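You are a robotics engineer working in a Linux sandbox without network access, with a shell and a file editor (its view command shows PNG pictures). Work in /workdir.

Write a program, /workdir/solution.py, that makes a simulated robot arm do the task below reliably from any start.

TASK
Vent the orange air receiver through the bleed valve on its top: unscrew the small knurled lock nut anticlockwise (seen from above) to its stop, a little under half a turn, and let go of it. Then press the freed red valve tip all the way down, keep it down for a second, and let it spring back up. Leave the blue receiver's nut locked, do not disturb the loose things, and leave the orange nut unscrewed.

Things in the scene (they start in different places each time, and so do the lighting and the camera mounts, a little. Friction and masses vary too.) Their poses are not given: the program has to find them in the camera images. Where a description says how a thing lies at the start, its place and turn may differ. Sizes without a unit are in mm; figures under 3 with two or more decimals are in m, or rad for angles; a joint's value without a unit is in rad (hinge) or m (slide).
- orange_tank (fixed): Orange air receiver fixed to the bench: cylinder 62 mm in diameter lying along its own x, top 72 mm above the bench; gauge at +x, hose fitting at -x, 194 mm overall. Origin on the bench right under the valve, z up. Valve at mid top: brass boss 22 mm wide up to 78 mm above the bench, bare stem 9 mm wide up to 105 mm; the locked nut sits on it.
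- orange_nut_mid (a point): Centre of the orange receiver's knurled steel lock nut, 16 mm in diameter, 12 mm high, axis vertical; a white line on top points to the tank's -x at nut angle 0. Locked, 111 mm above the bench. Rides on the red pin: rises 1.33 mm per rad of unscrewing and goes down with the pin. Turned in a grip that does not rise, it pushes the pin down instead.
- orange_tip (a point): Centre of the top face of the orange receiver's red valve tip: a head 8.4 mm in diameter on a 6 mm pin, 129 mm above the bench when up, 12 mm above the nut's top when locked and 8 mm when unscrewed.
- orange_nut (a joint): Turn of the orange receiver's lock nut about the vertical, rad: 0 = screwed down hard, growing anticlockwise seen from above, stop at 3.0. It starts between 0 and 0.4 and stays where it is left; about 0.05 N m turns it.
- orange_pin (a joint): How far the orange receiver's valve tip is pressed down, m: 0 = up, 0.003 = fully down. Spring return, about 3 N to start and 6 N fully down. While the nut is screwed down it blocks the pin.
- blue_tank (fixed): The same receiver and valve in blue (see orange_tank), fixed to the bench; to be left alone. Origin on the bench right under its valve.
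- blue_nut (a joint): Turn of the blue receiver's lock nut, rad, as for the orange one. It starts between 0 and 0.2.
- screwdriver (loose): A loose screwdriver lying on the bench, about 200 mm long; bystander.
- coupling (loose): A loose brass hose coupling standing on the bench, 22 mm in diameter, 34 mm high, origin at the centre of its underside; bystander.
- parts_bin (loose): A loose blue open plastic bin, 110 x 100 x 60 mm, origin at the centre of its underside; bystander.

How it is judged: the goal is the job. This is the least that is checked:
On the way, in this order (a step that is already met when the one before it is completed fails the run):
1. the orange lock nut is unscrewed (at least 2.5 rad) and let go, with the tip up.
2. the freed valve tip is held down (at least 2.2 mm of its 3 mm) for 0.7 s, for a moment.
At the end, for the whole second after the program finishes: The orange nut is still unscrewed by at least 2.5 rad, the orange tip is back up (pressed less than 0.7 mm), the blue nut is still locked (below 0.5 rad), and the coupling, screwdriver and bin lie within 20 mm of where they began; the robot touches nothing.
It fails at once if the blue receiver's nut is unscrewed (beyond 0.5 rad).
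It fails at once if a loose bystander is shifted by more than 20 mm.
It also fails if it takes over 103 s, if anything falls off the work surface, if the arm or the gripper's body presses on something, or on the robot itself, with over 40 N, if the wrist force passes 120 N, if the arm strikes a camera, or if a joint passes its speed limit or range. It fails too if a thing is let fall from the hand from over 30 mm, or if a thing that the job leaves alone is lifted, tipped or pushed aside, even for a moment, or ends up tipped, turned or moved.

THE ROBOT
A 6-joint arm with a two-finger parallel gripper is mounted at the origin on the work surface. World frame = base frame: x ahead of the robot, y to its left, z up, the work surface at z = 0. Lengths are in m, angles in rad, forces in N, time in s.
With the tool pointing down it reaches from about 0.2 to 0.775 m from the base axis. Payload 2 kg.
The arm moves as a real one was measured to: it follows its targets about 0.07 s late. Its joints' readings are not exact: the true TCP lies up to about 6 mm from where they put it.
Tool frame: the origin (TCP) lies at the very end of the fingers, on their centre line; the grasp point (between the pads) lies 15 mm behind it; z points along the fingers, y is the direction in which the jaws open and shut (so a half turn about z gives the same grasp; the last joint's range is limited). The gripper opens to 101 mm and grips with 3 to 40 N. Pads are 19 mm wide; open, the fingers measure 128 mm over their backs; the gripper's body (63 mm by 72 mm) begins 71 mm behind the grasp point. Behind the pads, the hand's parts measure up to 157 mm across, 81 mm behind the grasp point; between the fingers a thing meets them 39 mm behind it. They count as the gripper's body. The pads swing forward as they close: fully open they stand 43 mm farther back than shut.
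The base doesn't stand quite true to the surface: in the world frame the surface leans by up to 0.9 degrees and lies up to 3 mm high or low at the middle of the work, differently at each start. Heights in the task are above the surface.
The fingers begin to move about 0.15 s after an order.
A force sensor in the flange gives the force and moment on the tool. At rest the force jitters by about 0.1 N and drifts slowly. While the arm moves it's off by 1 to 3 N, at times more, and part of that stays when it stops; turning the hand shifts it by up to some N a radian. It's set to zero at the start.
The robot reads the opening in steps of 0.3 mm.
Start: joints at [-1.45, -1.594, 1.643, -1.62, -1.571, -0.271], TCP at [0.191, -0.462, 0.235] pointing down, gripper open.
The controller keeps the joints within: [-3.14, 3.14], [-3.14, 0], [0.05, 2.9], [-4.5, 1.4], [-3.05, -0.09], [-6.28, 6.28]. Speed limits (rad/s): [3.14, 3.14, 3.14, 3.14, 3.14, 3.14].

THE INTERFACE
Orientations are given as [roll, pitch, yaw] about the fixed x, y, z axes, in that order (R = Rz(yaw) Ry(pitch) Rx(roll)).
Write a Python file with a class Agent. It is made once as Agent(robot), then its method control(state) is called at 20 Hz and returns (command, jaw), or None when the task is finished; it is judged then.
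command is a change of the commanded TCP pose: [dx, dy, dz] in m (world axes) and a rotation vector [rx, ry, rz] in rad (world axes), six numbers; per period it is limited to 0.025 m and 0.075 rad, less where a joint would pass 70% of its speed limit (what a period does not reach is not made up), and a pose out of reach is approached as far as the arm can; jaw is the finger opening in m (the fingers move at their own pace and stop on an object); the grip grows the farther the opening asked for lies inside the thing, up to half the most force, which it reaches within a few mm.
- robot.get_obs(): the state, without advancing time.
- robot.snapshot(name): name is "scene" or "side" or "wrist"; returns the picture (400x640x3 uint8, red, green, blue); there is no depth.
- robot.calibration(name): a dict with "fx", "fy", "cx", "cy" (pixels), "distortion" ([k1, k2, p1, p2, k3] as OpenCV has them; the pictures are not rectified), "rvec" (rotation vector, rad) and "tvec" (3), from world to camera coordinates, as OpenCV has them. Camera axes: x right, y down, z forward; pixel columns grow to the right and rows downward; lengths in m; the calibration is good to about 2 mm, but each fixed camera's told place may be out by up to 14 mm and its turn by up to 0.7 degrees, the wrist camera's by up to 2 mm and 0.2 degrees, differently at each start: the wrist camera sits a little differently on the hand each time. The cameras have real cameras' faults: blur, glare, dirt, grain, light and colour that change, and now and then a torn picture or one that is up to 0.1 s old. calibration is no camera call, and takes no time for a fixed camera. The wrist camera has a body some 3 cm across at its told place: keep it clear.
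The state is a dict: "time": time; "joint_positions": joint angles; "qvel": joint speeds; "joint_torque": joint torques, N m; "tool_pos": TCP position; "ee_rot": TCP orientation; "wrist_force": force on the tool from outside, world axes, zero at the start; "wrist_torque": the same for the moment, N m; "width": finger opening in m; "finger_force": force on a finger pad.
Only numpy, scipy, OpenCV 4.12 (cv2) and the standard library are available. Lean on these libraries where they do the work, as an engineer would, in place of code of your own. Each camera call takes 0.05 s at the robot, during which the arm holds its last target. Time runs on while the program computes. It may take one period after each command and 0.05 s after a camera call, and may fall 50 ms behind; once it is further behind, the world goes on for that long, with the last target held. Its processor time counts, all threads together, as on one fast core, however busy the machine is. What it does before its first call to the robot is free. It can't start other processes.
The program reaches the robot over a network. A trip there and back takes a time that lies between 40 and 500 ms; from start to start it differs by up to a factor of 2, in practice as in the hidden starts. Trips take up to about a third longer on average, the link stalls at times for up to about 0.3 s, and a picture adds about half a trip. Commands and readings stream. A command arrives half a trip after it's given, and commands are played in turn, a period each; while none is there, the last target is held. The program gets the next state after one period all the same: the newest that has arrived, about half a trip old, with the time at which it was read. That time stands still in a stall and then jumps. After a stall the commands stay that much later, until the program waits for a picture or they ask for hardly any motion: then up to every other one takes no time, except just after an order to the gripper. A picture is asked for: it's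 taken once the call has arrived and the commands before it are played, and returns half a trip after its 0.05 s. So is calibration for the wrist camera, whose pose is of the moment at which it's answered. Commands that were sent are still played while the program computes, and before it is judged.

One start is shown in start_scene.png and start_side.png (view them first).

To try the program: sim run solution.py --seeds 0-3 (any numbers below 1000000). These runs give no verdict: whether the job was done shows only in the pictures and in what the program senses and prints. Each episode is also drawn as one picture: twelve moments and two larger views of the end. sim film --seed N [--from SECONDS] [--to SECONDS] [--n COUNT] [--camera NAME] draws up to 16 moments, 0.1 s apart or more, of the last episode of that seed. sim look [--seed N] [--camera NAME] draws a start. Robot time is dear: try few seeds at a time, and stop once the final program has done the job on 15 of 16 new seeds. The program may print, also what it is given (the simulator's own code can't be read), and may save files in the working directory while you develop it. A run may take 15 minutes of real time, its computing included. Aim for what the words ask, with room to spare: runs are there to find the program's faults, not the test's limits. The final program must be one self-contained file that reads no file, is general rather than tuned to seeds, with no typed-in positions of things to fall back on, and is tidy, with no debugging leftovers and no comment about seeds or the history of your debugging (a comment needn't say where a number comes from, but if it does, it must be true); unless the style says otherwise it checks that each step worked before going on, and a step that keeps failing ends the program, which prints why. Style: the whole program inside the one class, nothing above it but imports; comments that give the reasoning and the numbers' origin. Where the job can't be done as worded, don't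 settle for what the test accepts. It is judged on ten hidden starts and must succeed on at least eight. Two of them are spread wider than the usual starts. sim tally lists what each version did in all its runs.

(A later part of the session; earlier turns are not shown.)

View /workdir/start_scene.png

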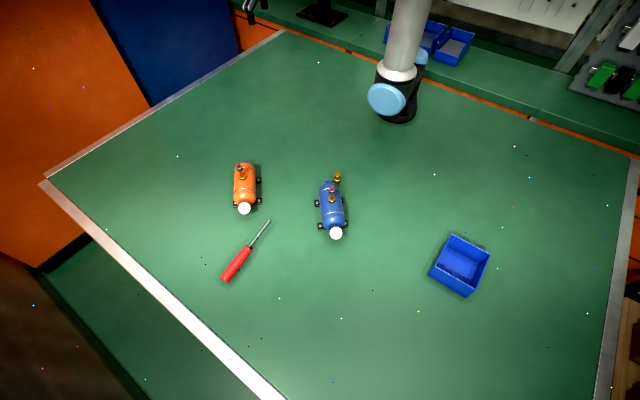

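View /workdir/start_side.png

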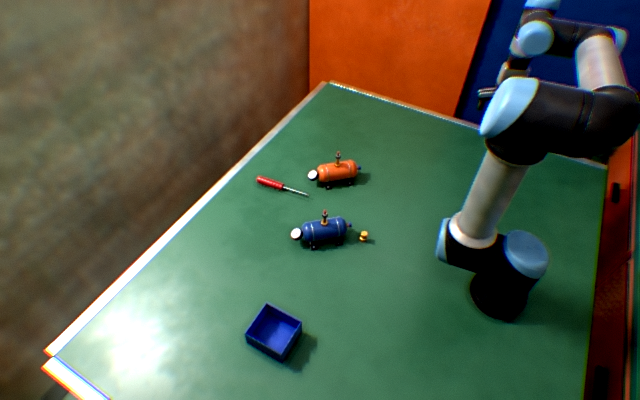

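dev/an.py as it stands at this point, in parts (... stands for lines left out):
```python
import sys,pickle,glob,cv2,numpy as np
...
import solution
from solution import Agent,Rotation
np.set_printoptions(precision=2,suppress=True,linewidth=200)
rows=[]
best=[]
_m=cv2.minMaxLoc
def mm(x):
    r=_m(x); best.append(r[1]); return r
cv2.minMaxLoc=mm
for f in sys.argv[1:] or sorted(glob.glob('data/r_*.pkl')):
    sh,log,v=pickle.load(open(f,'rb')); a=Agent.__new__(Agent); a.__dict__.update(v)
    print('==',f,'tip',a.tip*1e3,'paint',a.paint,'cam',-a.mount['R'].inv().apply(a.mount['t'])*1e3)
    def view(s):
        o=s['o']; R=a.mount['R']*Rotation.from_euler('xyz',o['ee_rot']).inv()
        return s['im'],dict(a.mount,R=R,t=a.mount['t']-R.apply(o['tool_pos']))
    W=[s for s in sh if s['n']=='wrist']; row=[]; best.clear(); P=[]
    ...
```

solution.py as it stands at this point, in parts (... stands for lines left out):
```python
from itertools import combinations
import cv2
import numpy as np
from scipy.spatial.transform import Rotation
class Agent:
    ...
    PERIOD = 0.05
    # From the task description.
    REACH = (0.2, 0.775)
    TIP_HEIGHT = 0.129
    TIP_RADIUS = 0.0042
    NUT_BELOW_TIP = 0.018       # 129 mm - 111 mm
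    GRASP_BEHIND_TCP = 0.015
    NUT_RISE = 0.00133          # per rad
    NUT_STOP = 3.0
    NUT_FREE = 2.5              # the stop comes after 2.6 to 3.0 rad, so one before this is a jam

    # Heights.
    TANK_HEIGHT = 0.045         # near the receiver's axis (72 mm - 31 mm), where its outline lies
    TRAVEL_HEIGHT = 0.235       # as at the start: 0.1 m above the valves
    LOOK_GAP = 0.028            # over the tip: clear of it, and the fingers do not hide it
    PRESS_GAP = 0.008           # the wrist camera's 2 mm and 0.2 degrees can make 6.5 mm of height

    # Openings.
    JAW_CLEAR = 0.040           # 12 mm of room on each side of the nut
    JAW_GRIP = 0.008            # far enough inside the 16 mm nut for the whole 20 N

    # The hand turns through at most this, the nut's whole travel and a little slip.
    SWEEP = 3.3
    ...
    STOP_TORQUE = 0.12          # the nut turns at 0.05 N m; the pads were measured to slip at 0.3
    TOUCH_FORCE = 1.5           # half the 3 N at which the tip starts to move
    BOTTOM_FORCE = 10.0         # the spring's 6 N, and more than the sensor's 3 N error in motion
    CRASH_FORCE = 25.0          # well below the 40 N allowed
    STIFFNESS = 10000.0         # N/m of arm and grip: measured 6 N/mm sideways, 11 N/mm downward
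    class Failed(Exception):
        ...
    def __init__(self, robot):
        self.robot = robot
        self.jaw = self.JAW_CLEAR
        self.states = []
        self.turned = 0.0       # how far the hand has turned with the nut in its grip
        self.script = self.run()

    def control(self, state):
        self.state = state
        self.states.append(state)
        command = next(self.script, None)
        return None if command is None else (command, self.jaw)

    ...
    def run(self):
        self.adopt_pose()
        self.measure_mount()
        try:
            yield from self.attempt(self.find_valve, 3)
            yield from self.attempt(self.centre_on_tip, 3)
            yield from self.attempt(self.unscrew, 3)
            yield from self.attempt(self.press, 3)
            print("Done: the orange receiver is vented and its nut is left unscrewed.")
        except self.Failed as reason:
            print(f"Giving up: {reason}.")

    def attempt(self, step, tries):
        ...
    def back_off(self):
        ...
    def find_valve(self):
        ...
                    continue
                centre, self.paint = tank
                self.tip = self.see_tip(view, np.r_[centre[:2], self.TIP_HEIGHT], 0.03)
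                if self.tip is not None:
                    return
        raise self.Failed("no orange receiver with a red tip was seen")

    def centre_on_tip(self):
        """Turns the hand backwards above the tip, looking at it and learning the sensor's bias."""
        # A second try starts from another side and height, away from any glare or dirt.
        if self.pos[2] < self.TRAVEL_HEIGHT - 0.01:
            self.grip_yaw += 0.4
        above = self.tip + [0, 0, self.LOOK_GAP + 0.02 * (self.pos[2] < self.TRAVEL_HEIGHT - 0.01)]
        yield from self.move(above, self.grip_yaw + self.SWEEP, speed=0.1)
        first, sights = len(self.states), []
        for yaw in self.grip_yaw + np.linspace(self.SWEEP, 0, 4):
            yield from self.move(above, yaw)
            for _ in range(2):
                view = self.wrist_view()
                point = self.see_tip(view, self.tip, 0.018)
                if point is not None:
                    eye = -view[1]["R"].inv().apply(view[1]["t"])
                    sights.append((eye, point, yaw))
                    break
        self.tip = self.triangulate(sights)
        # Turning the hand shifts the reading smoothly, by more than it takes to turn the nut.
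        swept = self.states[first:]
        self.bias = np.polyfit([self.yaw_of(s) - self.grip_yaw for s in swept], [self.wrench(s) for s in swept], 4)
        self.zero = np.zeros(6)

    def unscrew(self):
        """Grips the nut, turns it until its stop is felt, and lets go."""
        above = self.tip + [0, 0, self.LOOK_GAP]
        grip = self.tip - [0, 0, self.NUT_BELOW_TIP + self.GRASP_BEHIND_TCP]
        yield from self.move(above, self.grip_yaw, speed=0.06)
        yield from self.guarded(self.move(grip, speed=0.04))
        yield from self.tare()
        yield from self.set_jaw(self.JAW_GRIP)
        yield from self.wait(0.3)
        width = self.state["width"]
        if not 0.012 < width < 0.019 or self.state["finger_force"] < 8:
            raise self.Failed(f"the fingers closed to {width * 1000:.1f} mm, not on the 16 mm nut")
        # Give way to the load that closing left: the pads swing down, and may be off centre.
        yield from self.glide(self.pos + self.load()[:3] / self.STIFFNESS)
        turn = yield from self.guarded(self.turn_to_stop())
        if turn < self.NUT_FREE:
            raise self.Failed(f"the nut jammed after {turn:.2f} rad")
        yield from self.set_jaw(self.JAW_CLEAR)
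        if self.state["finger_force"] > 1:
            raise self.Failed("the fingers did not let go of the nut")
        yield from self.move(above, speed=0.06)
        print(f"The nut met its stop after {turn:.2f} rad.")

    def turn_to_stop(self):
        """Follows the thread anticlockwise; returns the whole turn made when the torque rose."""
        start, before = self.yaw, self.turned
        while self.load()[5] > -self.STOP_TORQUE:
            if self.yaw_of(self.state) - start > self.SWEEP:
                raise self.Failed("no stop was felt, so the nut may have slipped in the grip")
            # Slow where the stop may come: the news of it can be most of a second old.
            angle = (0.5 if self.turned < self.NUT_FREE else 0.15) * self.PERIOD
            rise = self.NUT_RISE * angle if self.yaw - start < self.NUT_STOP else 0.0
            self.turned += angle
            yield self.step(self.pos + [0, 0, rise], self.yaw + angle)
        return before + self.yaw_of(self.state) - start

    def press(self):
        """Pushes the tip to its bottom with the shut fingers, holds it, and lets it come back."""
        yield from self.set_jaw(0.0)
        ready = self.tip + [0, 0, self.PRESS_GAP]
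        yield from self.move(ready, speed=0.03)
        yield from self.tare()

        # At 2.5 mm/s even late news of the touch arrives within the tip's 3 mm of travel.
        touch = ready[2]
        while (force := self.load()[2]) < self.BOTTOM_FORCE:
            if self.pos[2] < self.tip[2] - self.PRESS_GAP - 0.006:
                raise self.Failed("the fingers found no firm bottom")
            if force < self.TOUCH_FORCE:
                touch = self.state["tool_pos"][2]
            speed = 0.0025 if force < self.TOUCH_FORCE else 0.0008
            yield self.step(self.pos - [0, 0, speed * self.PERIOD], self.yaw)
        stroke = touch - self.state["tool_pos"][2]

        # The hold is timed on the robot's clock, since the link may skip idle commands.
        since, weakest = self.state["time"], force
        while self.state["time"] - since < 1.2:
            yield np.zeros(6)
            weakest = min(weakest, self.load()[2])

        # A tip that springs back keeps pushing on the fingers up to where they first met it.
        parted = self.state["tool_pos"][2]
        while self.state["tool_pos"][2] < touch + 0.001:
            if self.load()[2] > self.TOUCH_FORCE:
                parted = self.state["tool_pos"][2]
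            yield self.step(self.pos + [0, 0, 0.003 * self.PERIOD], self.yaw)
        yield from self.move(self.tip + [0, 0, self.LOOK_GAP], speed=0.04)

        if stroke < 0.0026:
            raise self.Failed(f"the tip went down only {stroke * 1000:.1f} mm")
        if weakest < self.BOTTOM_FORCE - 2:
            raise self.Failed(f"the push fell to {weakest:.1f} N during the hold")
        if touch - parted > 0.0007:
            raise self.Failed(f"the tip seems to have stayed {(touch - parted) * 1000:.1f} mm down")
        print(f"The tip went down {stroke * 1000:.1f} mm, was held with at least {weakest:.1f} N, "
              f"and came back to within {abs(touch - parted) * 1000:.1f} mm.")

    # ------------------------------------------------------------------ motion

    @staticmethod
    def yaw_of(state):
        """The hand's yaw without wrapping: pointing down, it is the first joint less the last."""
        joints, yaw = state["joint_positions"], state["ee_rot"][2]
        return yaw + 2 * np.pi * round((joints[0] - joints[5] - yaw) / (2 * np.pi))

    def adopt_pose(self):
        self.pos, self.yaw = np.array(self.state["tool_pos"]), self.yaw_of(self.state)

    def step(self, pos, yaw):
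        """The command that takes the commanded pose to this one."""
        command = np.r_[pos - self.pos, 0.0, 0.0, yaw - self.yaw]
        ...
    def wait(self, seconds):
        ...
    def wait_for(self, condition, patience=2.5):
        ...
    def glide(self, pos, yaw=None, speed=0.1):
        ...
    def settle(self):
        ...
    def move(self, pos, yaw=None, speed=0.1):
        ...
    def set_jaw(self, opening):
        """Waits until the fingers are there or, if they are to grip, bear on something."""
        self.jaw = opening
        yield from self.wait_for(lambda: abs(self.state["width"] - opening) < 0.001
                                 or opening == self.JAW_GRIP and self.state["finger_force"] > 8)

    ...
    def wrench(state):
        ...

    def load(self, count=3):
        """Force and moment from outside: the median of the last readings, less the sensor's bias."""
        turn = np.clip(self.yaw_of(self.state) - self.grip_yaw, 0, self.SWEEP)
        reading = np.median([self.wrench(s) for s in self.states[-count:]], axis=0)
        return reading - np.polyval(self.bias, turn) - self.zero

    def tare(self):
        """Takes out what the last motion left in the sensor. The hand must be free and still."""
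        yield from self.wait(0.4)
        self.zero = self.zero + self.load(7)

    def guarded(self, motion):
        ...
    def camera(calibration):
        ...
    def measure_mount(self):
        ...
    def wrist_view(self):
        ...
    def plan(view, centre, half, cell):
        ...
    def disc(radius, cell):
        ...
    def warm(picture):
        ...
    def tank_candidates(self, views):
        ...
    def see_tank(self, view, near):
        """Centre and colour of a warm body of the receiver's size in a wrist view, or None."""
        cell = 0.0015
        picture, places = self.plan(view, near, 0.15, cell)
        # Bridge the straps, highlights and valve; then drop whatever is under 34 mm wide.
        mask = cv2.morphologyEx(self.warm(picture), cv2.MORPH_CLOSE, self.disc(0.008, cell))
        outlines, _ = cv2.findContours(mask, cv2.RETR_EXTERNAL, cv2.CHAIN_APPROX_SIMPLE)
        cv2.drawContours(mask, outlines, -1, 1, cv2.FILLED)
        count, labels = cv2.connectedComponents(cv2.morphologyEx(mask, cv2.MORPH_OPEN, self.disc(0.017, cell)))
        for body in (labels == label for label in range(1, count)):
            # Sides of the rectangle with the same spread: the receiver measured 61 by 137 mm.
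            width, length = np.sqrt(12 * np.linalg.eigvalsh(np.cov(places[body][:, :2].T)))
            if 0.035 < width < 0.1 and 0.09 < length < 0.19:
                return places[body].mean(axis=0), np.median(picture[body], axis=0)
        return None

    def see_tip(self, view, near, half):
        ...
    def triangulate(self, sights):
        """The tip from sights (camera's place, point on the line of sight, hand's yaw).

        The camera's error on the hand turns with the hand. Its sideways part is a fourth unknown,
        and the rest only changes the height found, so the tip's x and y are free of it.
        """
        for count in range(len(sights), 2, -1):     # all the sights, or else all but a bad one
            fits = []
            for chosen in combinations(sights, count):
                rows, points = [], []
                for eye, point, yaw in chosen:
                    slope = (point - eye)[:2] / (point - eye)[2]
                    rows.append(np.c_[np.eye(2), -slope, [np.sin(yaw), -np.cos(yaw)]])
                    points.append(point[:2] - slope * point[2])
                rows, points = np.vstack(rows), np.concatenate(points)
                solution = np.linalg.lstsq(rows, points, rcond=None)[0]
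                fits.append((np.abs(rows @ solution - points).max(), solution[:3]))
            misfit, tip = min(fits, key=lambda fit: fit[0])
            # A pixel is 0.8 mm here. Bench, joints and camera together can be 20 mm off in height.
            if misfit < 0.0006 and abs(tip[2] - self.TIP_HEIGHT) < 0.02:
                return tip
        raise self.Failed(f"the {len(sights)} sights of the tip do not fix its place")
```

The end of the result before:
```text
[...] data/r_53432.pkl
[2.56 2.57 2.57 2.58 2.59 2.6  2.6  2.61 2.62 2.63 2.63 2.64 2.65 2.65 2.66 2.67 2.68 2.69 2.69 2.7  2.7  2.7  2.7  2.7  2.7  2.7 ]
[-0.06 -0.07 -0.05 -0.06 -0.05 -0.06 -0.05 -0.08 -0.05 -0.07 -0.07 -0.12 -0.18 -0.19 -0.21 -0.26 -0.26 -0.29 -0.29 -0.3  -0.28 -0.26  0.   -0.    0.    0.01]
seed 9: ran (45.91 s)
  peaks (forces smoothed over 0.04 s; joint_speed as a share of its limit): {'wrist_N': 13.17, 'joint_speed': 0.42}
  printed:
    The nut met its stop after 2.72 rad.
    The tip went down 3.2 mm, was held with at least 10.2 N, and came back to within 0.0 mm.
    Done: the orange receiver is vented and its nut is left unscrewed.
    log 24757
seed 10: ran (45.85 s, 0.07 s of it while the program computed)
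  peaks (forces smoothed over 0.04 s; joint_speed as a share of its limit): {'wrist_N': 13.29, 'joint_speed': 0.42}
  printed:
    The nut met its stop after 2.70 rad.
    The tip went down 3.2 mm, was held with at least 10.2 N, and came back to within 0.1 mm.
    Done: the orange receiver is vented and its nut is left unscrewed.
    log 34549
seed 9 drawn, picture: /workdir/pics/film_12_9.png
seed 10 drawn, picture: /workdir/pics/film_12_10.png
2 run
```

```bash
cd /workdir; cat > dev/line.py <<'EOF'
import sys,pickle,glob,cv2,numpy as np
sys.path.insert(0,'.')
from solution import Agent,Rotation
rows=[]
for f in sys.argv[1:]:
    sh,log,v=pickle.load(open(f,'rb')); a=Agent.__new__(Agent); a.__dict__.update(v)
    def view(s):
        o=s['o']; R=a.mount['R']*Rotation.from_euler('xyz',o['ee_rot']).inv()
        return s['im'],dict(a.mount,R=R,t=a.mount['t']-R.apply(o['tool_pos']))
    W=[s for s in sh if s['n']=='wrist']
    pic,pl=a.plan(view(W[0]),np.r_[a.tip[:2],.045],.12,.001)
    m=cv2.morphologyEx(cv2.morphologyEx(a.warm(pic),cv2.MORPH_CLOSE,a.disc(.008,.001)),cv2.MORPH_OPEN,a.disc(.02,.001))>0
    e=np.linalg.eigh(np.cov(pl[m][:,:2].T))[1][:,1]; e*=np.sign(e@a.tip[:2]); ax=np.arctan2(e[1],e[0])
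    row=[]
    for k,s in enumerate([W[1],W[4]]+W[5:10]):
        p=a.see_tip(view(s),a.tip,.018)
        pic,_=a.plan(view(s),p-[0,0,.012 if k<2 else .008],.012,.0001)
        u=np.clip(pic*230/np.percentile(pic,99.5),0,255).astype('u1').copy()
        for ang,c in((0,(0,255,0)),(2.5,(255,255,0)),(3.0,(0,255,255))):
            d=np.array([np.cos(ax+np.pi+ang),np.sin(ax+np.pi+ang)]); cv2.line(u,tuple((120+85*d).astype(int)),tuple((120+115*d).astype(int)),c,2)
        row.append(u)
    rows.append(np.hstack(row)[::-1,:,::-1])
cv2.imwrite('pics/v.png',np.vstack(rows))
EOF
python3 dev/line.py data/r_24757.pkl data/r_34549.pkl
```

View /workdir/pics/v.png

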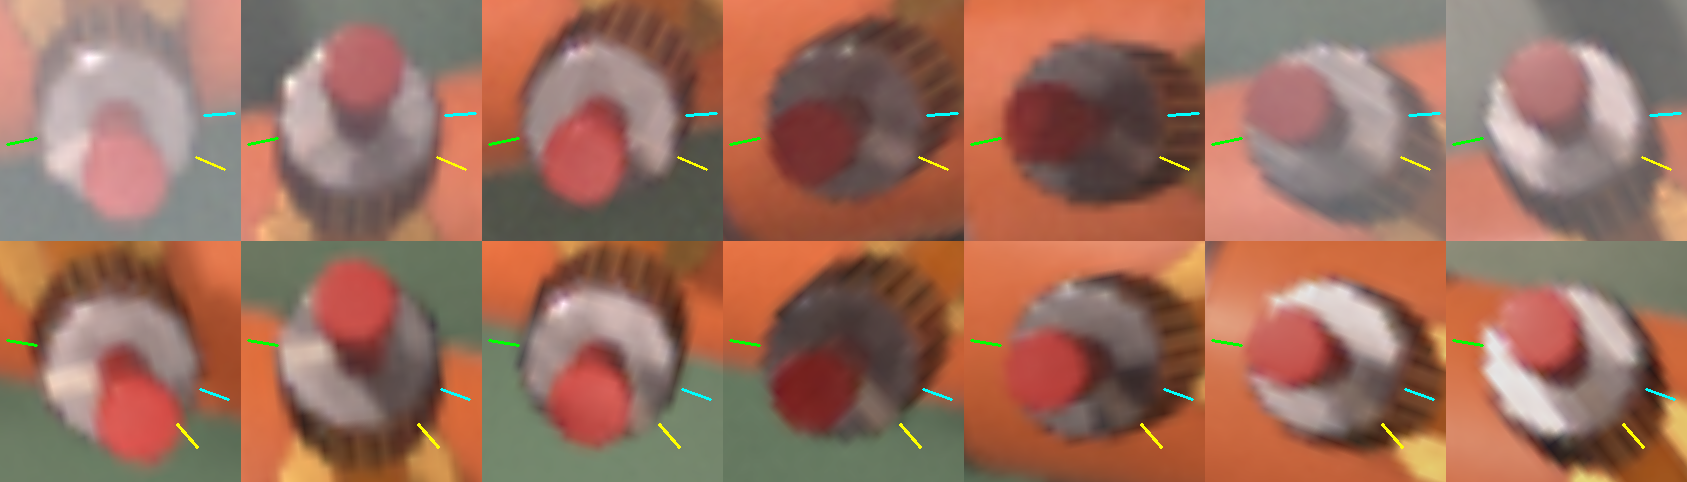

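```bash
cd /workdir; python3 - <<'EOF'
import pickle,glob,numpy as np,cv2,sys
sys.path.insert(0,'.')
from solution import Agent,Rotation
np.set_printoptions(precision=2,suppress=True,linewidth=220)
sh,log,v=pickle.load(open('data/r_34549.pkl','rb'))
i=max(k for k,l in enumerate(log) if l['jaw']==0.008)
for l in log[i-3:i+16]: print(l['time'],'%.3f'%(l['myaw']-v['grip_yaw']),l['load'],l['width'],l['finger_force'],l['tool_pos']*1e3)
print([ (round(l['time'],1),l['jaw']) for l,m in zip(log[1:],log) if l['jaw']!=m['jaw']])
sh,log=pickle.load(open('data/old/r_11225.pkl','rb'))
W=[s for s in sh if s['n']=='wrist']
o=[]
for s in W[3:]:
    z=s['o']['tool_pos'][2]; vv=197 if z>.14 else (243 if z<.11 else 217)
    c=s['im'][vv-25:vv+25,298:348,::-1].astype('f4'); o.append(cv2.resize(np.clip(c*230/np.percentile(c,99.5),0,255).astype('u1'),None,fx=6,fy=6,interpolation=cv2.INTER_CUBIC))
cv2.imwrite('pics/v.png',np.hstack(o))
EOF
```

View /workdir/pics/v.png

```text
22.1333 2.667 [ 0.19 -0.31  0.37  0.39  0.3  -0.04] 0.014674 20.24653760605588 [500.71  78.95  97.48]
22.1833 2.675 [ 0.47 -0.36  0.37  0.39  0.3  -0.06] 0.014674 20.22720746437699 [500.72  78.95  97.47]
22.2333 2.682 [ 0.59 -0.38  0.04  0.39  0.28 -0.09] 0.014674 20.217171642530047 [500.73  78.94  97.49]
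22.2833 2.690 [ 0.6  -0.07 -0.03  0.4   0.28 -0.11] 0.014674 20.206684038885214 [500.72  78.94  97.49]
22.3333 2.697 [ 0.58  0.09 -0.03  0.4   0.26 -0.15] 0.014674 20.196246453729145 [500.72  78.95  97.51]
22.3833 2.704 [ 0.48  0.16  0.18  0.4   0.25 -0.19] 0.014674 20.185574894512683 [500.73  78.93  97.51]
22.425 2.711 [ 0.47  0.42  0.18  0.4   0.23 -0.22] 0.014674 20.176987821191688 [500.72  78.96  97.51]
22.4917 2.721 [ 0.74  0.4  -0.08  0.4   0.21 -0.25] 0.014674 20.162558917973 [500.7   78.94  97.5 ]
22.5333 2.727 [ 0.77  0.28 -0.37  0.4   0.21 -0.26] 0.014674 20.139710150688188 [500.72  78.93  97.52]
22.5917 2.733 [ 0.97  0.18 -0.48  0.37  0.12 -0.31] 0.014674 20.13682164470083 [500.72  78.91  97.51]
22.6333 2.734 [ 0.96  0.1  -0.76  0.36  0.12 -0.31] 0.014674 20.138576271710917 [500.72  78.92  97.51]
22.6917 2.735 [ 0.96 -0.23 -0.89  0.36  0.12 -0.31] 0.01595 1.098824325017631 [500.72  78.89  97.5 ]
22.7333 2.735 [ 0.96 -0.68 -0.76  0.03  0.05 -0.01] 0.020735 0.0 [500.75  78.84  97.52]
22.7917 2.735 [ 0.7  -0.84 -0.29  0.03  0.04 -0.  ] 0.028391 0.0 [500.78  78.82  97.56]
22.8417 2.735 [ 0.7  -0.84 -0.29  0.05  0.05  0.02] 0.034771 0.0 [500.77  78.82  97.57]
22.8833 2.735 [ 0.57 -0.84 -0.27  0.05  0.04  0.01] 0.039237 0.0 [500.78  78.82  97.57]
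22.9333 2.735 [ 0.49 -0.86 -0.27  0.05  0.04  0.02] 0.039875 0.0 [500.77  78.83  97.57]
22.9833 2.735 [ 0.57 -0.79 -0.27  0.04  0.04  0.01] 0.039875 0.0 [500.78  78.82  97.58]
23.0333 2.735 [ 0.5  -0.78 -0.18  0.04  0.04  0.  ] 0.039875 0.0 [500.78  78.81  97.58]
[(14.7, 0.008), (22.3, 0.04), (24.1, 0.0), (37.4, 0.04)]
```

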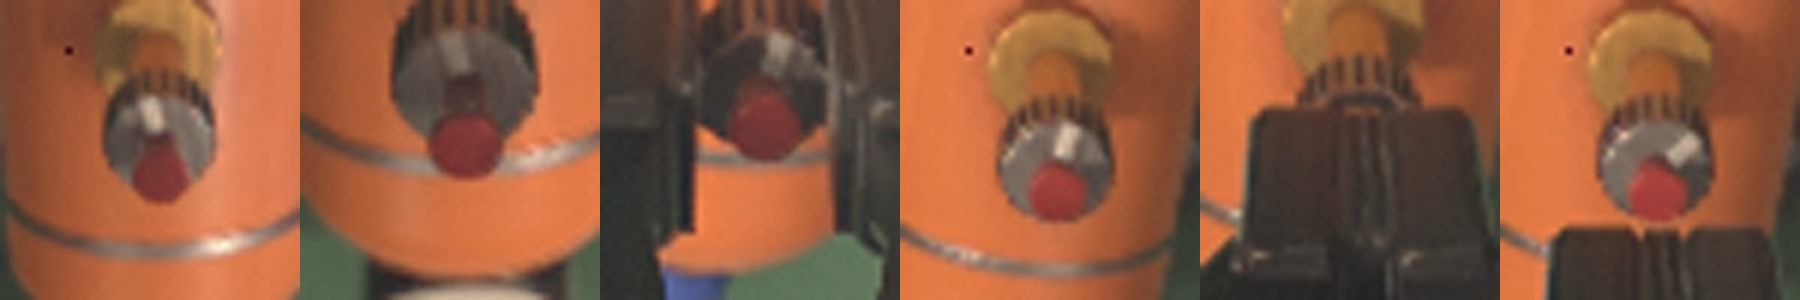

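```bash
cd /workdir; sim film --seed 2 --from 35 --to 54 --n 16 --camera wrist; python3 -c "
import cv2,glob,os
f=max(glob.glob('pics/*.png'),key=os.path.getmtime); print(f,cv2.imread(f).shape)"
```

```text
picture: /workdir/pics/part_0_2.png
pics/part_0_2.png (900, 1200, 3)
```

View /workdir/pics/part_0_2.png

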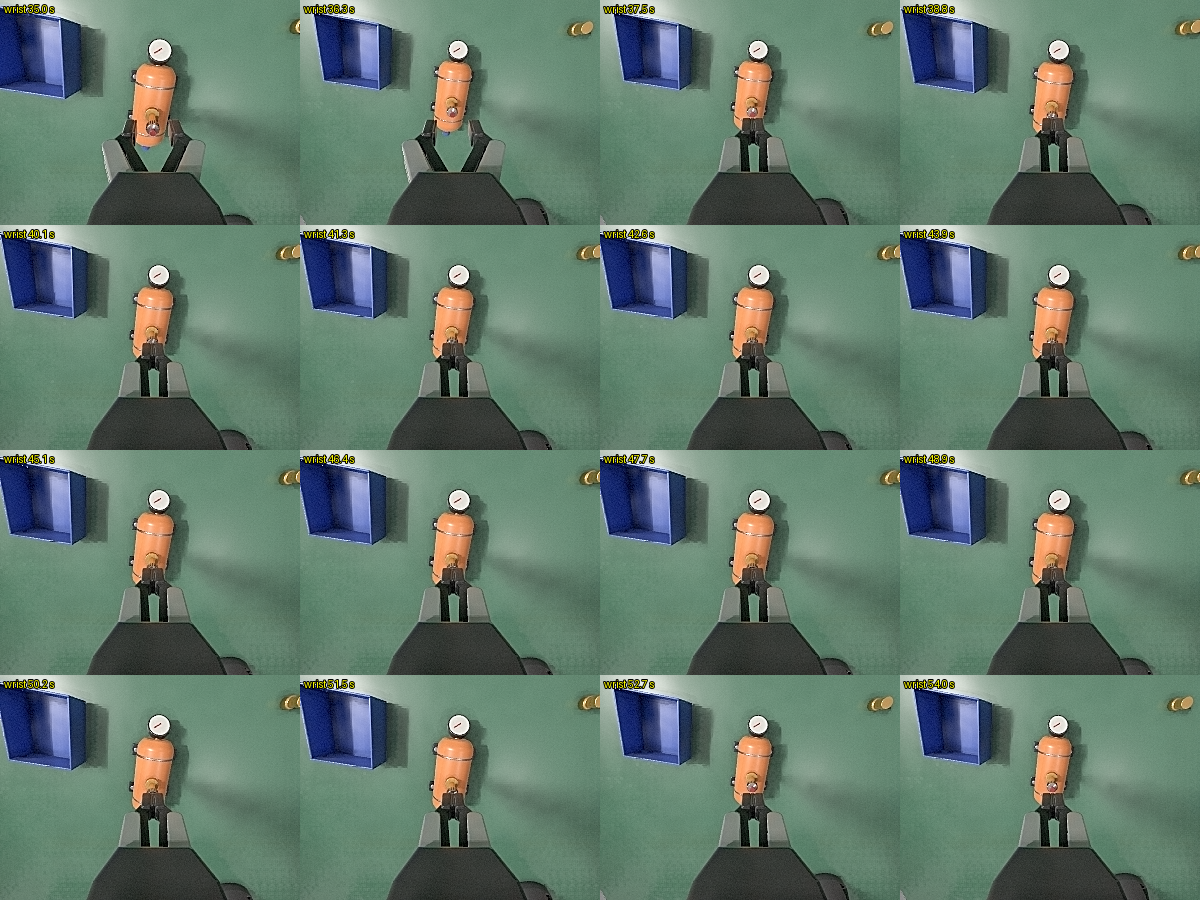

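```bash
cd /workdir; cat > dev/exp3_body.py <<'EOF'

_B2=Agent
class Agent(_B2):
    def snap(s,tag):
        s.wrist_view(); print(tag,round(s.state['time'],1),np.round((s.state['tool_pos']-s.tip)[2]*1e3,2),np.round(s.load(7),3))
    def press(s):
        y=0.0
        back=-0.005*np.array([np.cos(y),np.sin(y),0])
        yield from s.move(s.tip+[0,0,0.02]+back,y); s.snap('a')
        yield from s.wait(8); s.snap('waited')
        yield from s.set_jaw(0.0)
        yield from s.move(s.tip+[0,0,0.004]+back,y); yield from s.tare(); s.snap('ready')
        while s.load()[2]<2: yield s.step(s.pos-[0,0,0.00005],s.yaw)
        yield from s.wait(0.6); s.snap('touch')
        yield from s.wait(3); s.snap('touch+3s')
        while s.load()[2]<8:
            yield from s.glide(s.pos-[0,0,0.0006]); yield from s.wait(0.8); s.snap('down')
        yield from s.wait(3); s.snap('held')
        for i in range(5):
            yield from s.glide(s.pos+[0,0,0.001]); yield from s.wait(0.8); s.snap('up')
        yield from s.move(s.tip+[0,0,0.02]+back,y); s.snap('end')
EOF
cat solution.py dev/exp3_body.py dev/logger.py > dev/exp3.py; sim run dev/exp3.py --seeds 2
cat > dev/seq.py <<'EOF'
import sys,pickle,glob,cv2,numpy as np,os
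sys.path.insert(0,'.')
from solution import Agent,Rotation
f=max(glob.glob('data/r_*.pkl'),key=os.path.getmtime)
sh,log,v=pickle.load(open(f,'rb')); a=Agent.__new__(Agent); a.__dict__.update(v)
def view(s):
    o=s['o']; R=a.mount['R']*Rotation.from_euler('xyz',o['ee_rot']).inv()
    return s['im'],dict(a.mount,R=R,t=a.mount['t']-R.apply(o['tool_pos']))
o=[]
for s in [s for s in sh if s['n']=='wrist'][5:]:
    pic,_=a.plan(view(s),a.tip-[0,0,.008],.014,.0001)
    u=np.clip(pic*230/np.percentile(pic,99.5),0,255).astype('u1')[::-1,:,::-1].copy()
    cv2.putText(u,'%.1fs z%.1f'%(s['o']['time'],(s['o']['tool_pos'][2]-a.tip[2])*1e3),(3,20),0,.6,(255,255,255),2); o.append(u)
while len(o)%6: o.append(o[0]*0)
cv2.imwrite('pics/v.png',np.vstack([np.hstack(o[i:i+6]) for i in range(0,len(o),6)]))
EOF
python3 dev/seq.py
```

View /workdir/pics/v.png

```text
seed 2: ran (68.95 s)
  peaks (forces smoothed over 0.04 s; joint_speed as a share of its limit): {'wrist_N': 15.54, 'joint_speed': 0.42}
  printed:
    The nut met its stop after 2.82 rad.
    a 28.2 20.01 [ 0.834  0.358  0.286 -0.019  0.005  0.002]
    waited 36.2 20.01 [ 0.825  0.135  0.674 -0.01   0.006  0.005]
    ready 38.2 4.01 [0. 0. 0. 0. 0. 0.]
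    touch 44.3 -0.92 [-1.379 -0.28   2.647 -0.087  0.369  0.005]
    touch+3s 47.3 -0.93 [-1.396 -0.296  2.586 -0.087  0.359 -0.007]
    down 48.7 -1.51 [-1.369e+00 -3.360e-01  3.181e+00 -9.900e-02  4.480e-01  1.000e-03]
    down 50.1 -2.07 [-1.498 -0.217  3.574 -0.114  0.522  0.004]
    down 51.6 -2.64 [-1.907  0.136  4.537 -0.133  0.59  -0.005]
    down 53.0 -3.22 [-2.071e+00  4.100e-02  4.901e+00 -1.510e-01  6.780e-01 -2.000e-03]
    down 54.4 -3.72 [-2.788e+00 -7.400e-02  6.589e+00 -2.030e-01  8.740e-01 -2.000e-03]
    down 55.8 -3.92 [-6.0470e+00 -8.3900e-01  1.4408e+01 -4.8700e-01  1.8590e+00 -5.0000e-03]
    held 58.9 -3.93 [-6.038e+00 -7.720e-01  1.433e+01 -4.790e-01  1.862e+00 -7.000e-03]
    up 60.3 -3.4 [-2.240e+00  1.250e-01  5.306e+00 -1.520e-01  6.990e-01 -4.000e-03]
    up 61.7 -2.45 [-2.415 -0.355  3.638 -0.12   0.56  -0.013]
    up 63.1 -1.51 [-1.513e+00 -4.060e-01  2.560e+00 -9.100e-02  4.390e-01  1.000e-03]
    up 64.5 -0.63 [-0.556 -0.058  0.36  -0.013  0.144 -0.004]
    up 65.9 0.31 [-0.348  0.551 -1.17   0.01   0.    -0.004]
    end 66.8 20.17 [-3.420e-01  7.760e-01 -1.401e+00  2.100e-02 -2.000e-03 -1.000e-03]
    Done: the orange receiver is vented and its nut is left unscrewed.
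    log 23792
seed 2 drawn, picture: /workdir/pics/film_13_2.png
1 run
```

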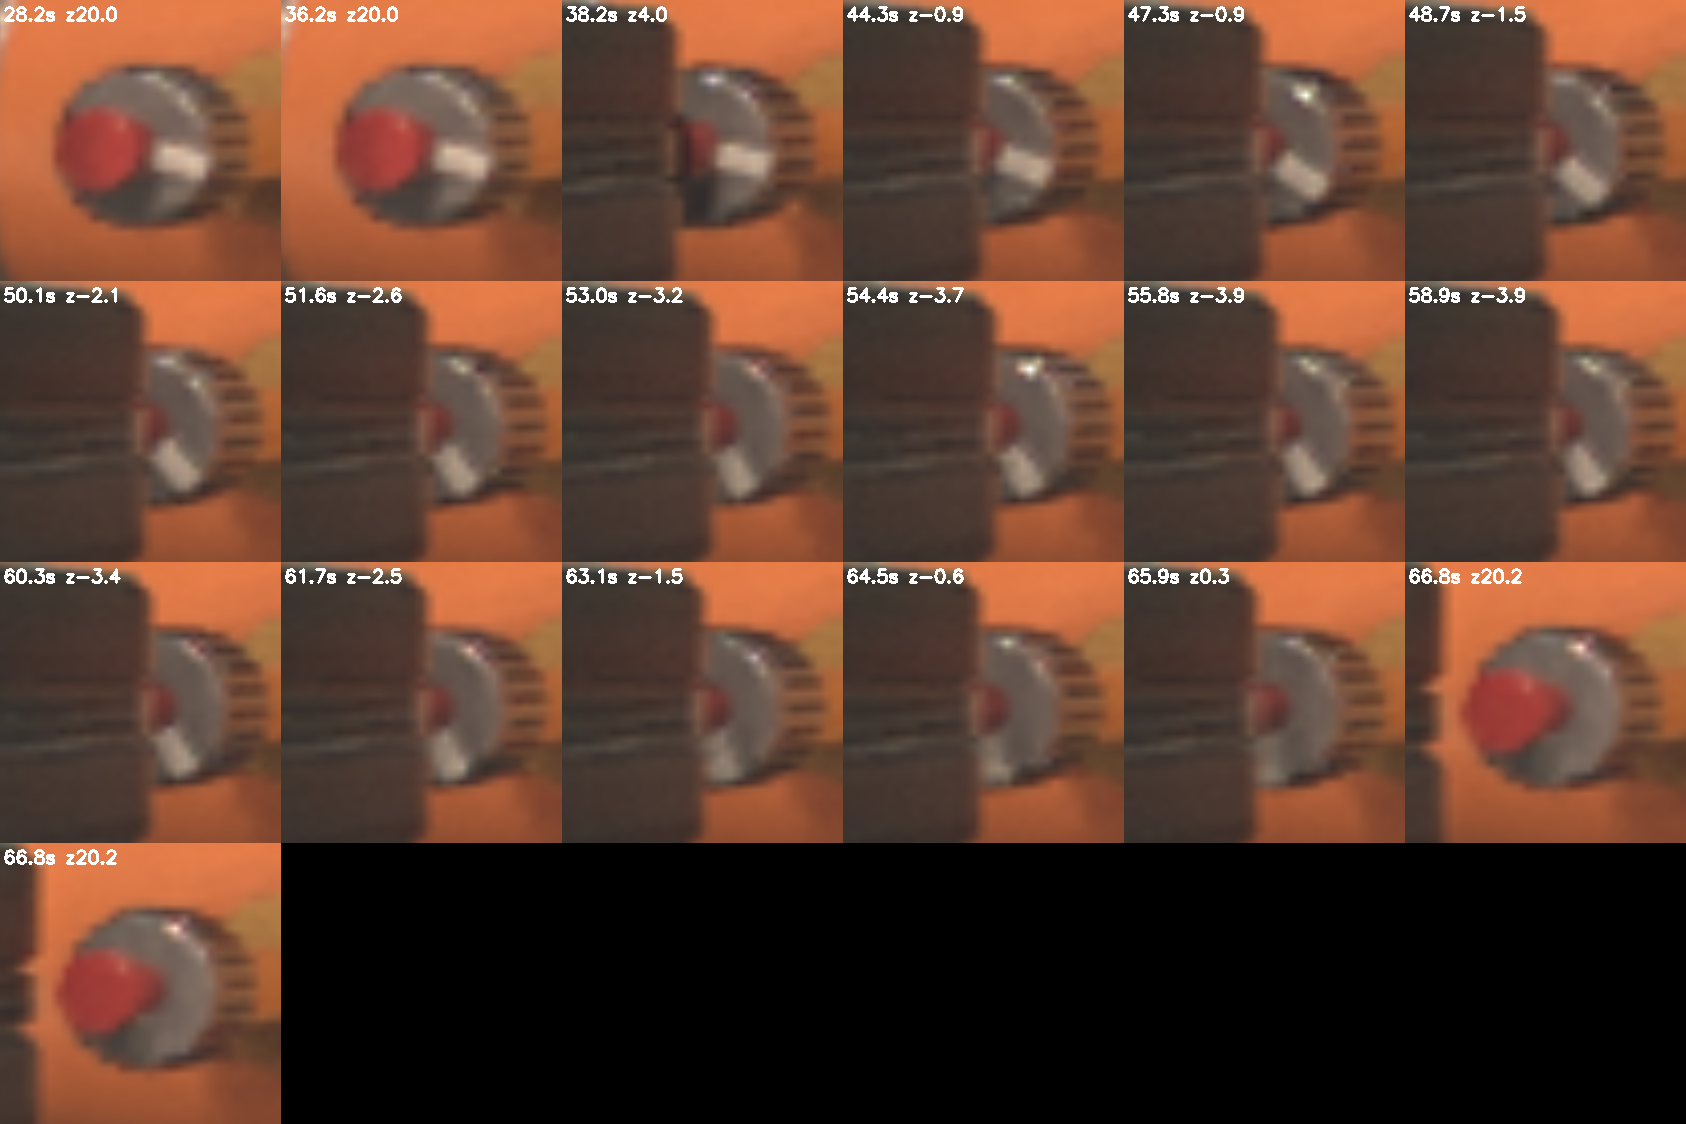

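```bash
cd /workdir; python3 - <<'EOF'
s=open('solution.py').read()
a=s.index('    def centre_on_tip(self):'); b=s.index('    # ------------------------------------------------------------------ motion')
s=s[:a]+'''    def centre_on_tip(self):
        """Turns the hand backwards above the tip, looking at it and learning the sensor's bias."""
        above = self.tip + [0, 0, self.look_gap]
        yield from self.move(above, self.grip_yaw + self.SWEEP)
        first, sights = len(self.states), []
        for yaw in self.grip_yaw + np.linspace(self.SWEEP, 0, 4):
            yield from self.move(above, yaw)
            for _ in range(2):
                view = self.wrist_view()
                point = self.see_tip(view, self.tip, 0.018)
                if point is not None:
                    eye = -view[1]["R"].inv().apply(view[1]["t"])
                    sights.append((eye, point, yaw))
                    break
        tip = self.triangulate(sights)
        if tip is None:
            # The next try looks from other sides and higher up, away from any glare or dirt.
            self.grip_yaw += 0.4
            self.look_gap += 0.02
            raise self.Failed(f"{len(sights)} sights of the tip did not fix its place")
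        self.tip = tip
        # Turning the hand shifts the reading smoothly, by more than it takes to turn the nut.
        swept = self.states[first:]
        self.bias = np.polyfit([self.yaw_of(s) - self.grip_yaw for s in swept],
                               [self.wrench(s) for s in swept], 4)

    def unscrew(self):
        """Grips the nut, turns it until its stop is felt, and lets go."""
        # A later grip takes up the turn where it was left, but with over a radian in hand.
        before = self.turned
        lead = min(before, 2.0)
        above = self.tip + [0, 0, self.HOVER_GAP]
        grip = self.tip + [0, 0, self.NUT_RISE * lead - self.NUT_BELOW_TIP - self.GRASP_BEHIND_TCP]
        yield from self.move(above, self.grip_yaw + lead)
        yield from self.set_jaw(self.JAW_CLEAR)
        yield from self.guarded(self.move(grip, speed=0.04))
        yield from self.tare()

        yield from self.set_jaw(self.JAW_GRIP)
        yield from self.wait(0.3)
        width = self.state["width"]
        if not 0.012 < width < 0.019 or self.state["finger_force"] < self.HOLDING_FORCE:
            raise self.Failed(f"the fingers closed to {width * 1000:.1f} mm, not on the 16 mm nut")
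        # Give way to the load that closing left: the pads swing down, and may be off centre.
        yield from self.glide(self.pos + self.load()[:3] / self.STIFFNESS)

        turn = yield from self.guarded(self.turn_to_stop())
        if before + turn < self.NUT_FREE:
            raise self.Failed(f"the nut jammed after {before + turn:.2f} rad")

        yield from self.set_jaw(self.JAW_CLEAR)
        if self.state["finger_force"] > 1:
            raise self.Failed("the fingers did not let go of the nut")
        yield from self.move(above, speed=0.06)
        print(f"The nut met its stop after a turn of {turn:.2f} rad.")

    def turn_to_stop(self):
        """Follows the thread anticlockwise; returns how far the hand had got when the torque rose."""
        start = self.yaw
        while self.load()[5] > -self.STOP_TORQUE:
            if self.yaw_of(self.state) > self.grip_yaw + self.SWEEP:
                raise self.Failed("no stop was felt, so the nut may have slipped in the grip")
            # Slow where the stop may come: the news of it can be most of a second old.
            angle = (0.5 if self.turned < self.NUT_FREE else 0.15) * self.PERIOD
            self.turned += angle
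            yield self.step(self.pos + [0, 0, self.NUT_RISE * angle], self.yaw + angle)
        return self.yaw_of(self.state) - start

    def press(self):
        """Pushes the tip to its bottom with the shut fingers, holds it, and lets it come back."""
        yield from self.set_jaw(0.0)
        yield from self.move(self.tip + [0, 0, self.PRESS_GAP], speed=0.03)
        yield from self.tare()
        pace = self.PRESS_SPEED * self.PERIOD

        # The command stays within one stroke of the lowest height known to be free, so late news
        # cannot drive the fingers hard into the bottom. If that falls short, it creeps on.
        touch, touch_time = self.pos[2], self.state["time"]
        while self.load()[2] < self.BOTTOM_FORCE:
            if self.pos[2] < self.tip[2] - self.PRESS_GAP - 2 * self.PRESS_DEPTH:
                raise self.Failed("the fingers found no firm bottom")
            if self.load()[2] < self.TOUCH_FORCE:
                touch, touch_time = self.load_height(), self.state["time"]
            floor = touch - self.PRESS_DEPTH - 0.0015 * max(0, self.state["time"] - touch_time - 1.0)
            yield self.step(np.r_[self.pos[:2], max(self.pos[2] - pace, floor)], self.yaw)

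        # The hold is timed on the robot's clock, since the link may skip idle commands.
        since, weakest = self.state["time"], np.inf
        while self.state["time"] - since < 1.0:
            yield np.zeros(6)
            weakest = min(weakest, self.load()[2])
        bottom = self.load_height()

        # A tip that springs back keeps pushing on the fingers for the whole of its stroke.
        while self.load()[2] > self.TOUCH_FORCE and self.load_height() < touch + 0.001:
            yield self.step(self.pos + [0, 0, pace], self.yaw)
        down, up = touch - bottom, self.load_height() - bottom
        yield from self.move(self.tip + [0, 0, self.HOVER_GAP], speed=0.05)

        if down < self.FULL_STROKE:
            raise self.Failed(f"the tip went down only {down * 1000:.1f} mm")
        if weakest < self.BOTTOM_FORCE - 2:
            raise self.Failed(f"the push fell to {weakest:.1f} N during the hold")
        if up < self.FULL_STROKE:
            raise self.Failed(f"the tip came back up only {up * 1000:.1f} mm")
        print(f"The tip went down {down * 1000:.1f} mm, was held with at least {weakest:.1f} N, "
              f"and came back up {up * 1000:.1f} mm.")

'''+s[b:]
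s=s.replace('''    LOOK_GAP = 0.028            # over the tip: clear of it, and the fingers do not hide it
''','''    HOVER_GAP = 0.028           # over the tip: clear of it, and the open fingers do not hide it
''')
s=s.replace("    NUT_STOP = 3.0\n","")
s=s.replace('''    # Loads.
''','''    # The press. While the tip is neither up nor down, the free nut was measured to creep back by
    # about 0.1 rad/s, so each stroke is made in about half a second.
    PRESS_SPEED = 0.006
    PRESS_DEPTH = 0.0043        # the tip's 3 mm and the measured give of arm and pads at 14 N
    FULL_STROKE = 0.0026        # the 3 mm, less a little more than one period's travel

    # Loads.
    HOLDING_FORCE = 8.0         # on a pad; a good grip gives 20 N
''')
s=s.replace('self.state["finger_force"] > 8)','self.state["finger_force"] > self.HOLDING_FORCE)')
s=s.replace('''        self.turned = 0.0       # how far the hand has turned with the nut in its grip
''','''        self.look_gap = self.HOVER_GAP
        self.zero = np.zeros(6)
        self.turned = 0.0       # how far the hand has turned with the nut in its grip
''')
s=s.replace('''            yield from self.attempt(self.press, 3)
''','''            yield from self.attempt(self.press, 3)
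            # The nut creeps back a little during the press, so it is felt to its stop once more.
            yield from self.attempt(self.unscrew, 3)
''')
s=s.replace('''    def tare(self):''','''    def load_height(self):
        """The TCP's height that goes with load(): that of the middle one of its three readings."""
        return self.states[-2]["tool_pos"][2]

    def tare(self):''')
s=s.replace('''        raise self.Failed(f"the {len(sights)} sights of the tip do not fix its place")
''','''        return None
''')
s=s.replace("The tip from sights (camera's place, point on the line of sight, hand's yaw).","The tip from sights (camera's place, point on the line of sight, hand's yaw), or None.")
open('solution.py','w').write(s)
EOF
rm data/r_*; cat solution.py dev/after.py dev/logger.py > dev/logged_after.py; sim run dev/logged_after.py --seeds 8-10; python3 dev/line.py data/r_*.pkl
```

View /workdir/pics/v.png

```text
seed 8: stopped at 1.01 s: the program stopped with an error, or used up its computing time (1.01 s)
  peaks (forces smoothed over 0.04 s; joint_speed as a share of its limit): {'wrist_N': 0.04, 'joint_speed': 0.0}
  printed:
    Traceback (most recent call last):
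      File "/workdir/dev/logged_after.py", line 470, in control
        s.log.append(dict(st,pos=np.array(s.pos),yaw=s.yaw,jaw=s.jaw,myaw=s.yaw_of(st),load=s.load() if hasattr(s,'zero') else None))
                                                                                            ~~~~~~^^
      File "/workdir/dev/logged_after.py", line 309, in load
        return reading - np.polyval(self.bias, turn) - self.zero
                                    ^^^^^^^^^
    AttributeError: 'Agent' object has no attribute 'bias'
seed 9: stopped at 0.87 s: the program stopped with an error, or used up its computing time (0.87 s)
  peaks (forces smoothed over 0.04 s; joint_speed as a share of its limit): {'wrist_N': 0.03, 'joint_speed': 0.0}
  printed:
    Traceback (most recent call last):
      File "/workdir/dev/logged_after.py", line 470, in control
        s.log.append(dict(st,pos=np.array(s.pos),yaw=s.yaw,jaw=s.jaw,myaw=s.yaw_of(st),load=s.load() if hasattr(s,'zero') else None))
                                                                                            ~~~~~~^^
      File "/workdir/dev/logged_after.py", line 309, in load
        return reading - np.polyval(self.bias, turn) - self.zero
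                                    ^^^^^^^^^
    AttributeError: 'Agent' object has no attribute 'bias'
seed 10: stopped at 0.82 s: the program stopped with an error, or used up its computing time (0.82 s)
  peaks (forces smoothed over 0.04 s; joint_speed as a share of its limit): {'wrist_N': 0.02, 'joint_speed': 0.0}
  printed:
    Traceback (most recent call last):
      File "/workdir/dev/logged_after.py", line 470, in control
        s.log.append(dict(st,pos=np.array(s.pos),yaw=s.yaw,jaw=s.jaw,myaw=s.yaw_of(st),load=s.load() if hasattr(s,'zero') else None))
                                                                                            ~~~~~~^^
      File "/workdir/dev/logged_after.py", line 309, in load
        return reading - np.polyval(self.bias, turn) - self.zero
                                    ^^^^^^^^^
    AttributeError: 'Agent' object has no attribute 'bias'
3 run
Traceback (most recent call last):
  File "/workdir/dev/line.py", line 6, in <module>
    sh,log,v=pickle.load(open(f,'rb')); a=Agent.__new__(Agent); a.__dict__.update(v)
                         ~~~~^^^^^^^^
FileNotFoundError: [Errno 2] No such file or directory: 'data/r_*.pkl'
```

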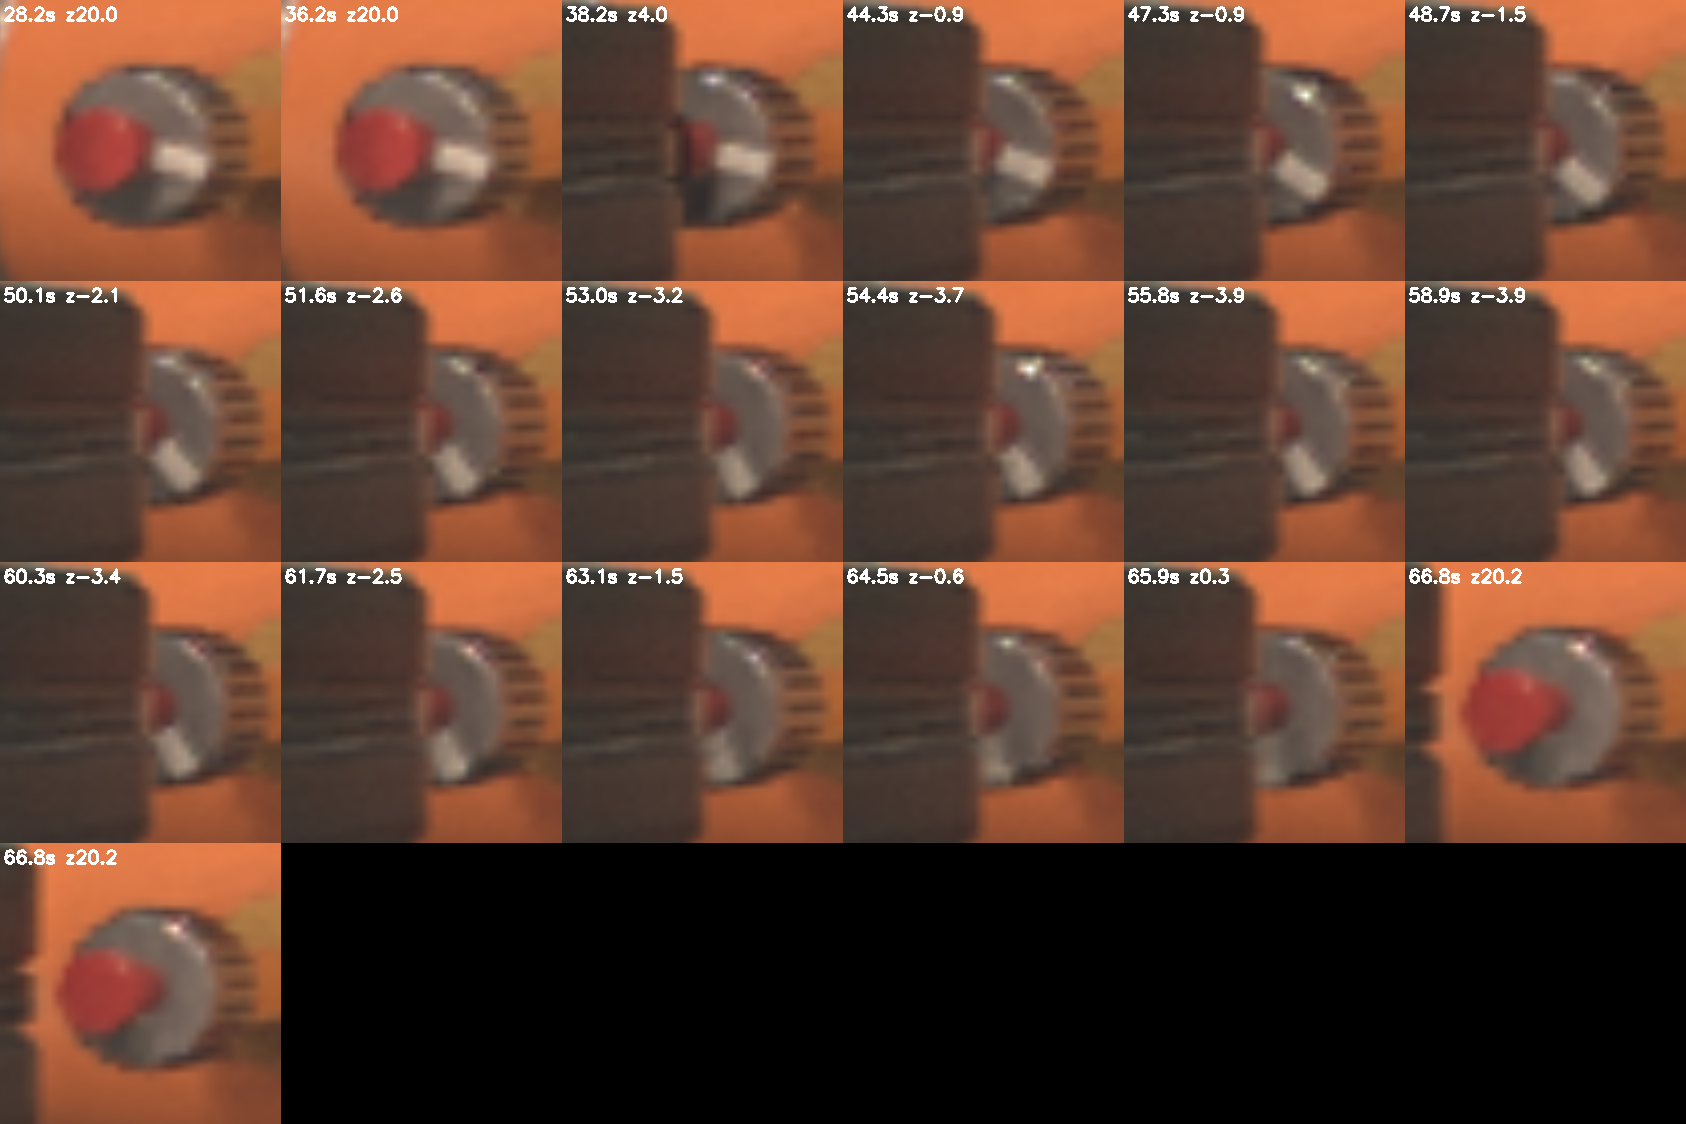

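```bash
cd /workdir; sed -i "s/hasattr(s,'zero')/hasattr(s,'bias')/" dev/logger.py; cat solution.py dev/after.py dev/logger.py > dev/logged_after.py; sim run dev/logged_after.py --seeds 8-10; python3 dev/line.py data/r_*.pkl; ls data/r_*
```

View /workdir/pics/v.png

```text
seed 8: ran (53.28 s)
  peaks (forces smoothed over 0.04 s; joint_speed as a share of its limit): {'wrist_N': 15.08, 'joint_speed': 0.42}
  printed:
    The nut met its stop after a turn of 2.98 rad.
    The tip went down 3.4 mm, was held with at least 13.7 N, and came back up 3.4 mm.
    The nut met its stop after a turn of 0.28 rad.
    Done: the orange receiver is vented and its nut is left unscrewed.
    log 21568
seed 9: ran (48.56 s)
  peaks (forces smoothed over 0.04 s; joint_speed as a share of its limit): {'wrist_N': 13.49, 'joint_speed': 0.42}
  printed:
    The nut met its stop after a turn of 2.72 rad.
    The tip went down 3.4 mm, was held with at least 12.7 N, and came back up 3.4 mm.
    The nut met its stop after a turn of 0.26 rad.
    Done: the orange receiver is vented and its nut is left unscrewed.
    log 24757
seed 10: ran (48.11 s)
  peaks (forces smoothed over 0.04 s; joint_speed as a share of its limit): {'wrist_N': 16.99, 'joint_speed': 0.42}
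  printed:
    The nut met its stop after a turn of 2.70 rad.
    The tip went down 3.4 mm, was held with at least 16.1 N, and came back up 3.4 mm.
    The nut met its stop after a turn of 0.26 rad.
    Done: the orange receiver is vented and its nut is left unscrewed.
    log 34549
seed 8 drawn, picture: /workdir/pics/film_19_8.png
seed 9 drawn, picture: /workdir/pics/film_19_9.png
seed 10 drawn, picture: /workdir/pics/film_19_10.png
3 run
data/r_21568.pkl
data/r_24757.pkl
data/r_34549.pkl
```

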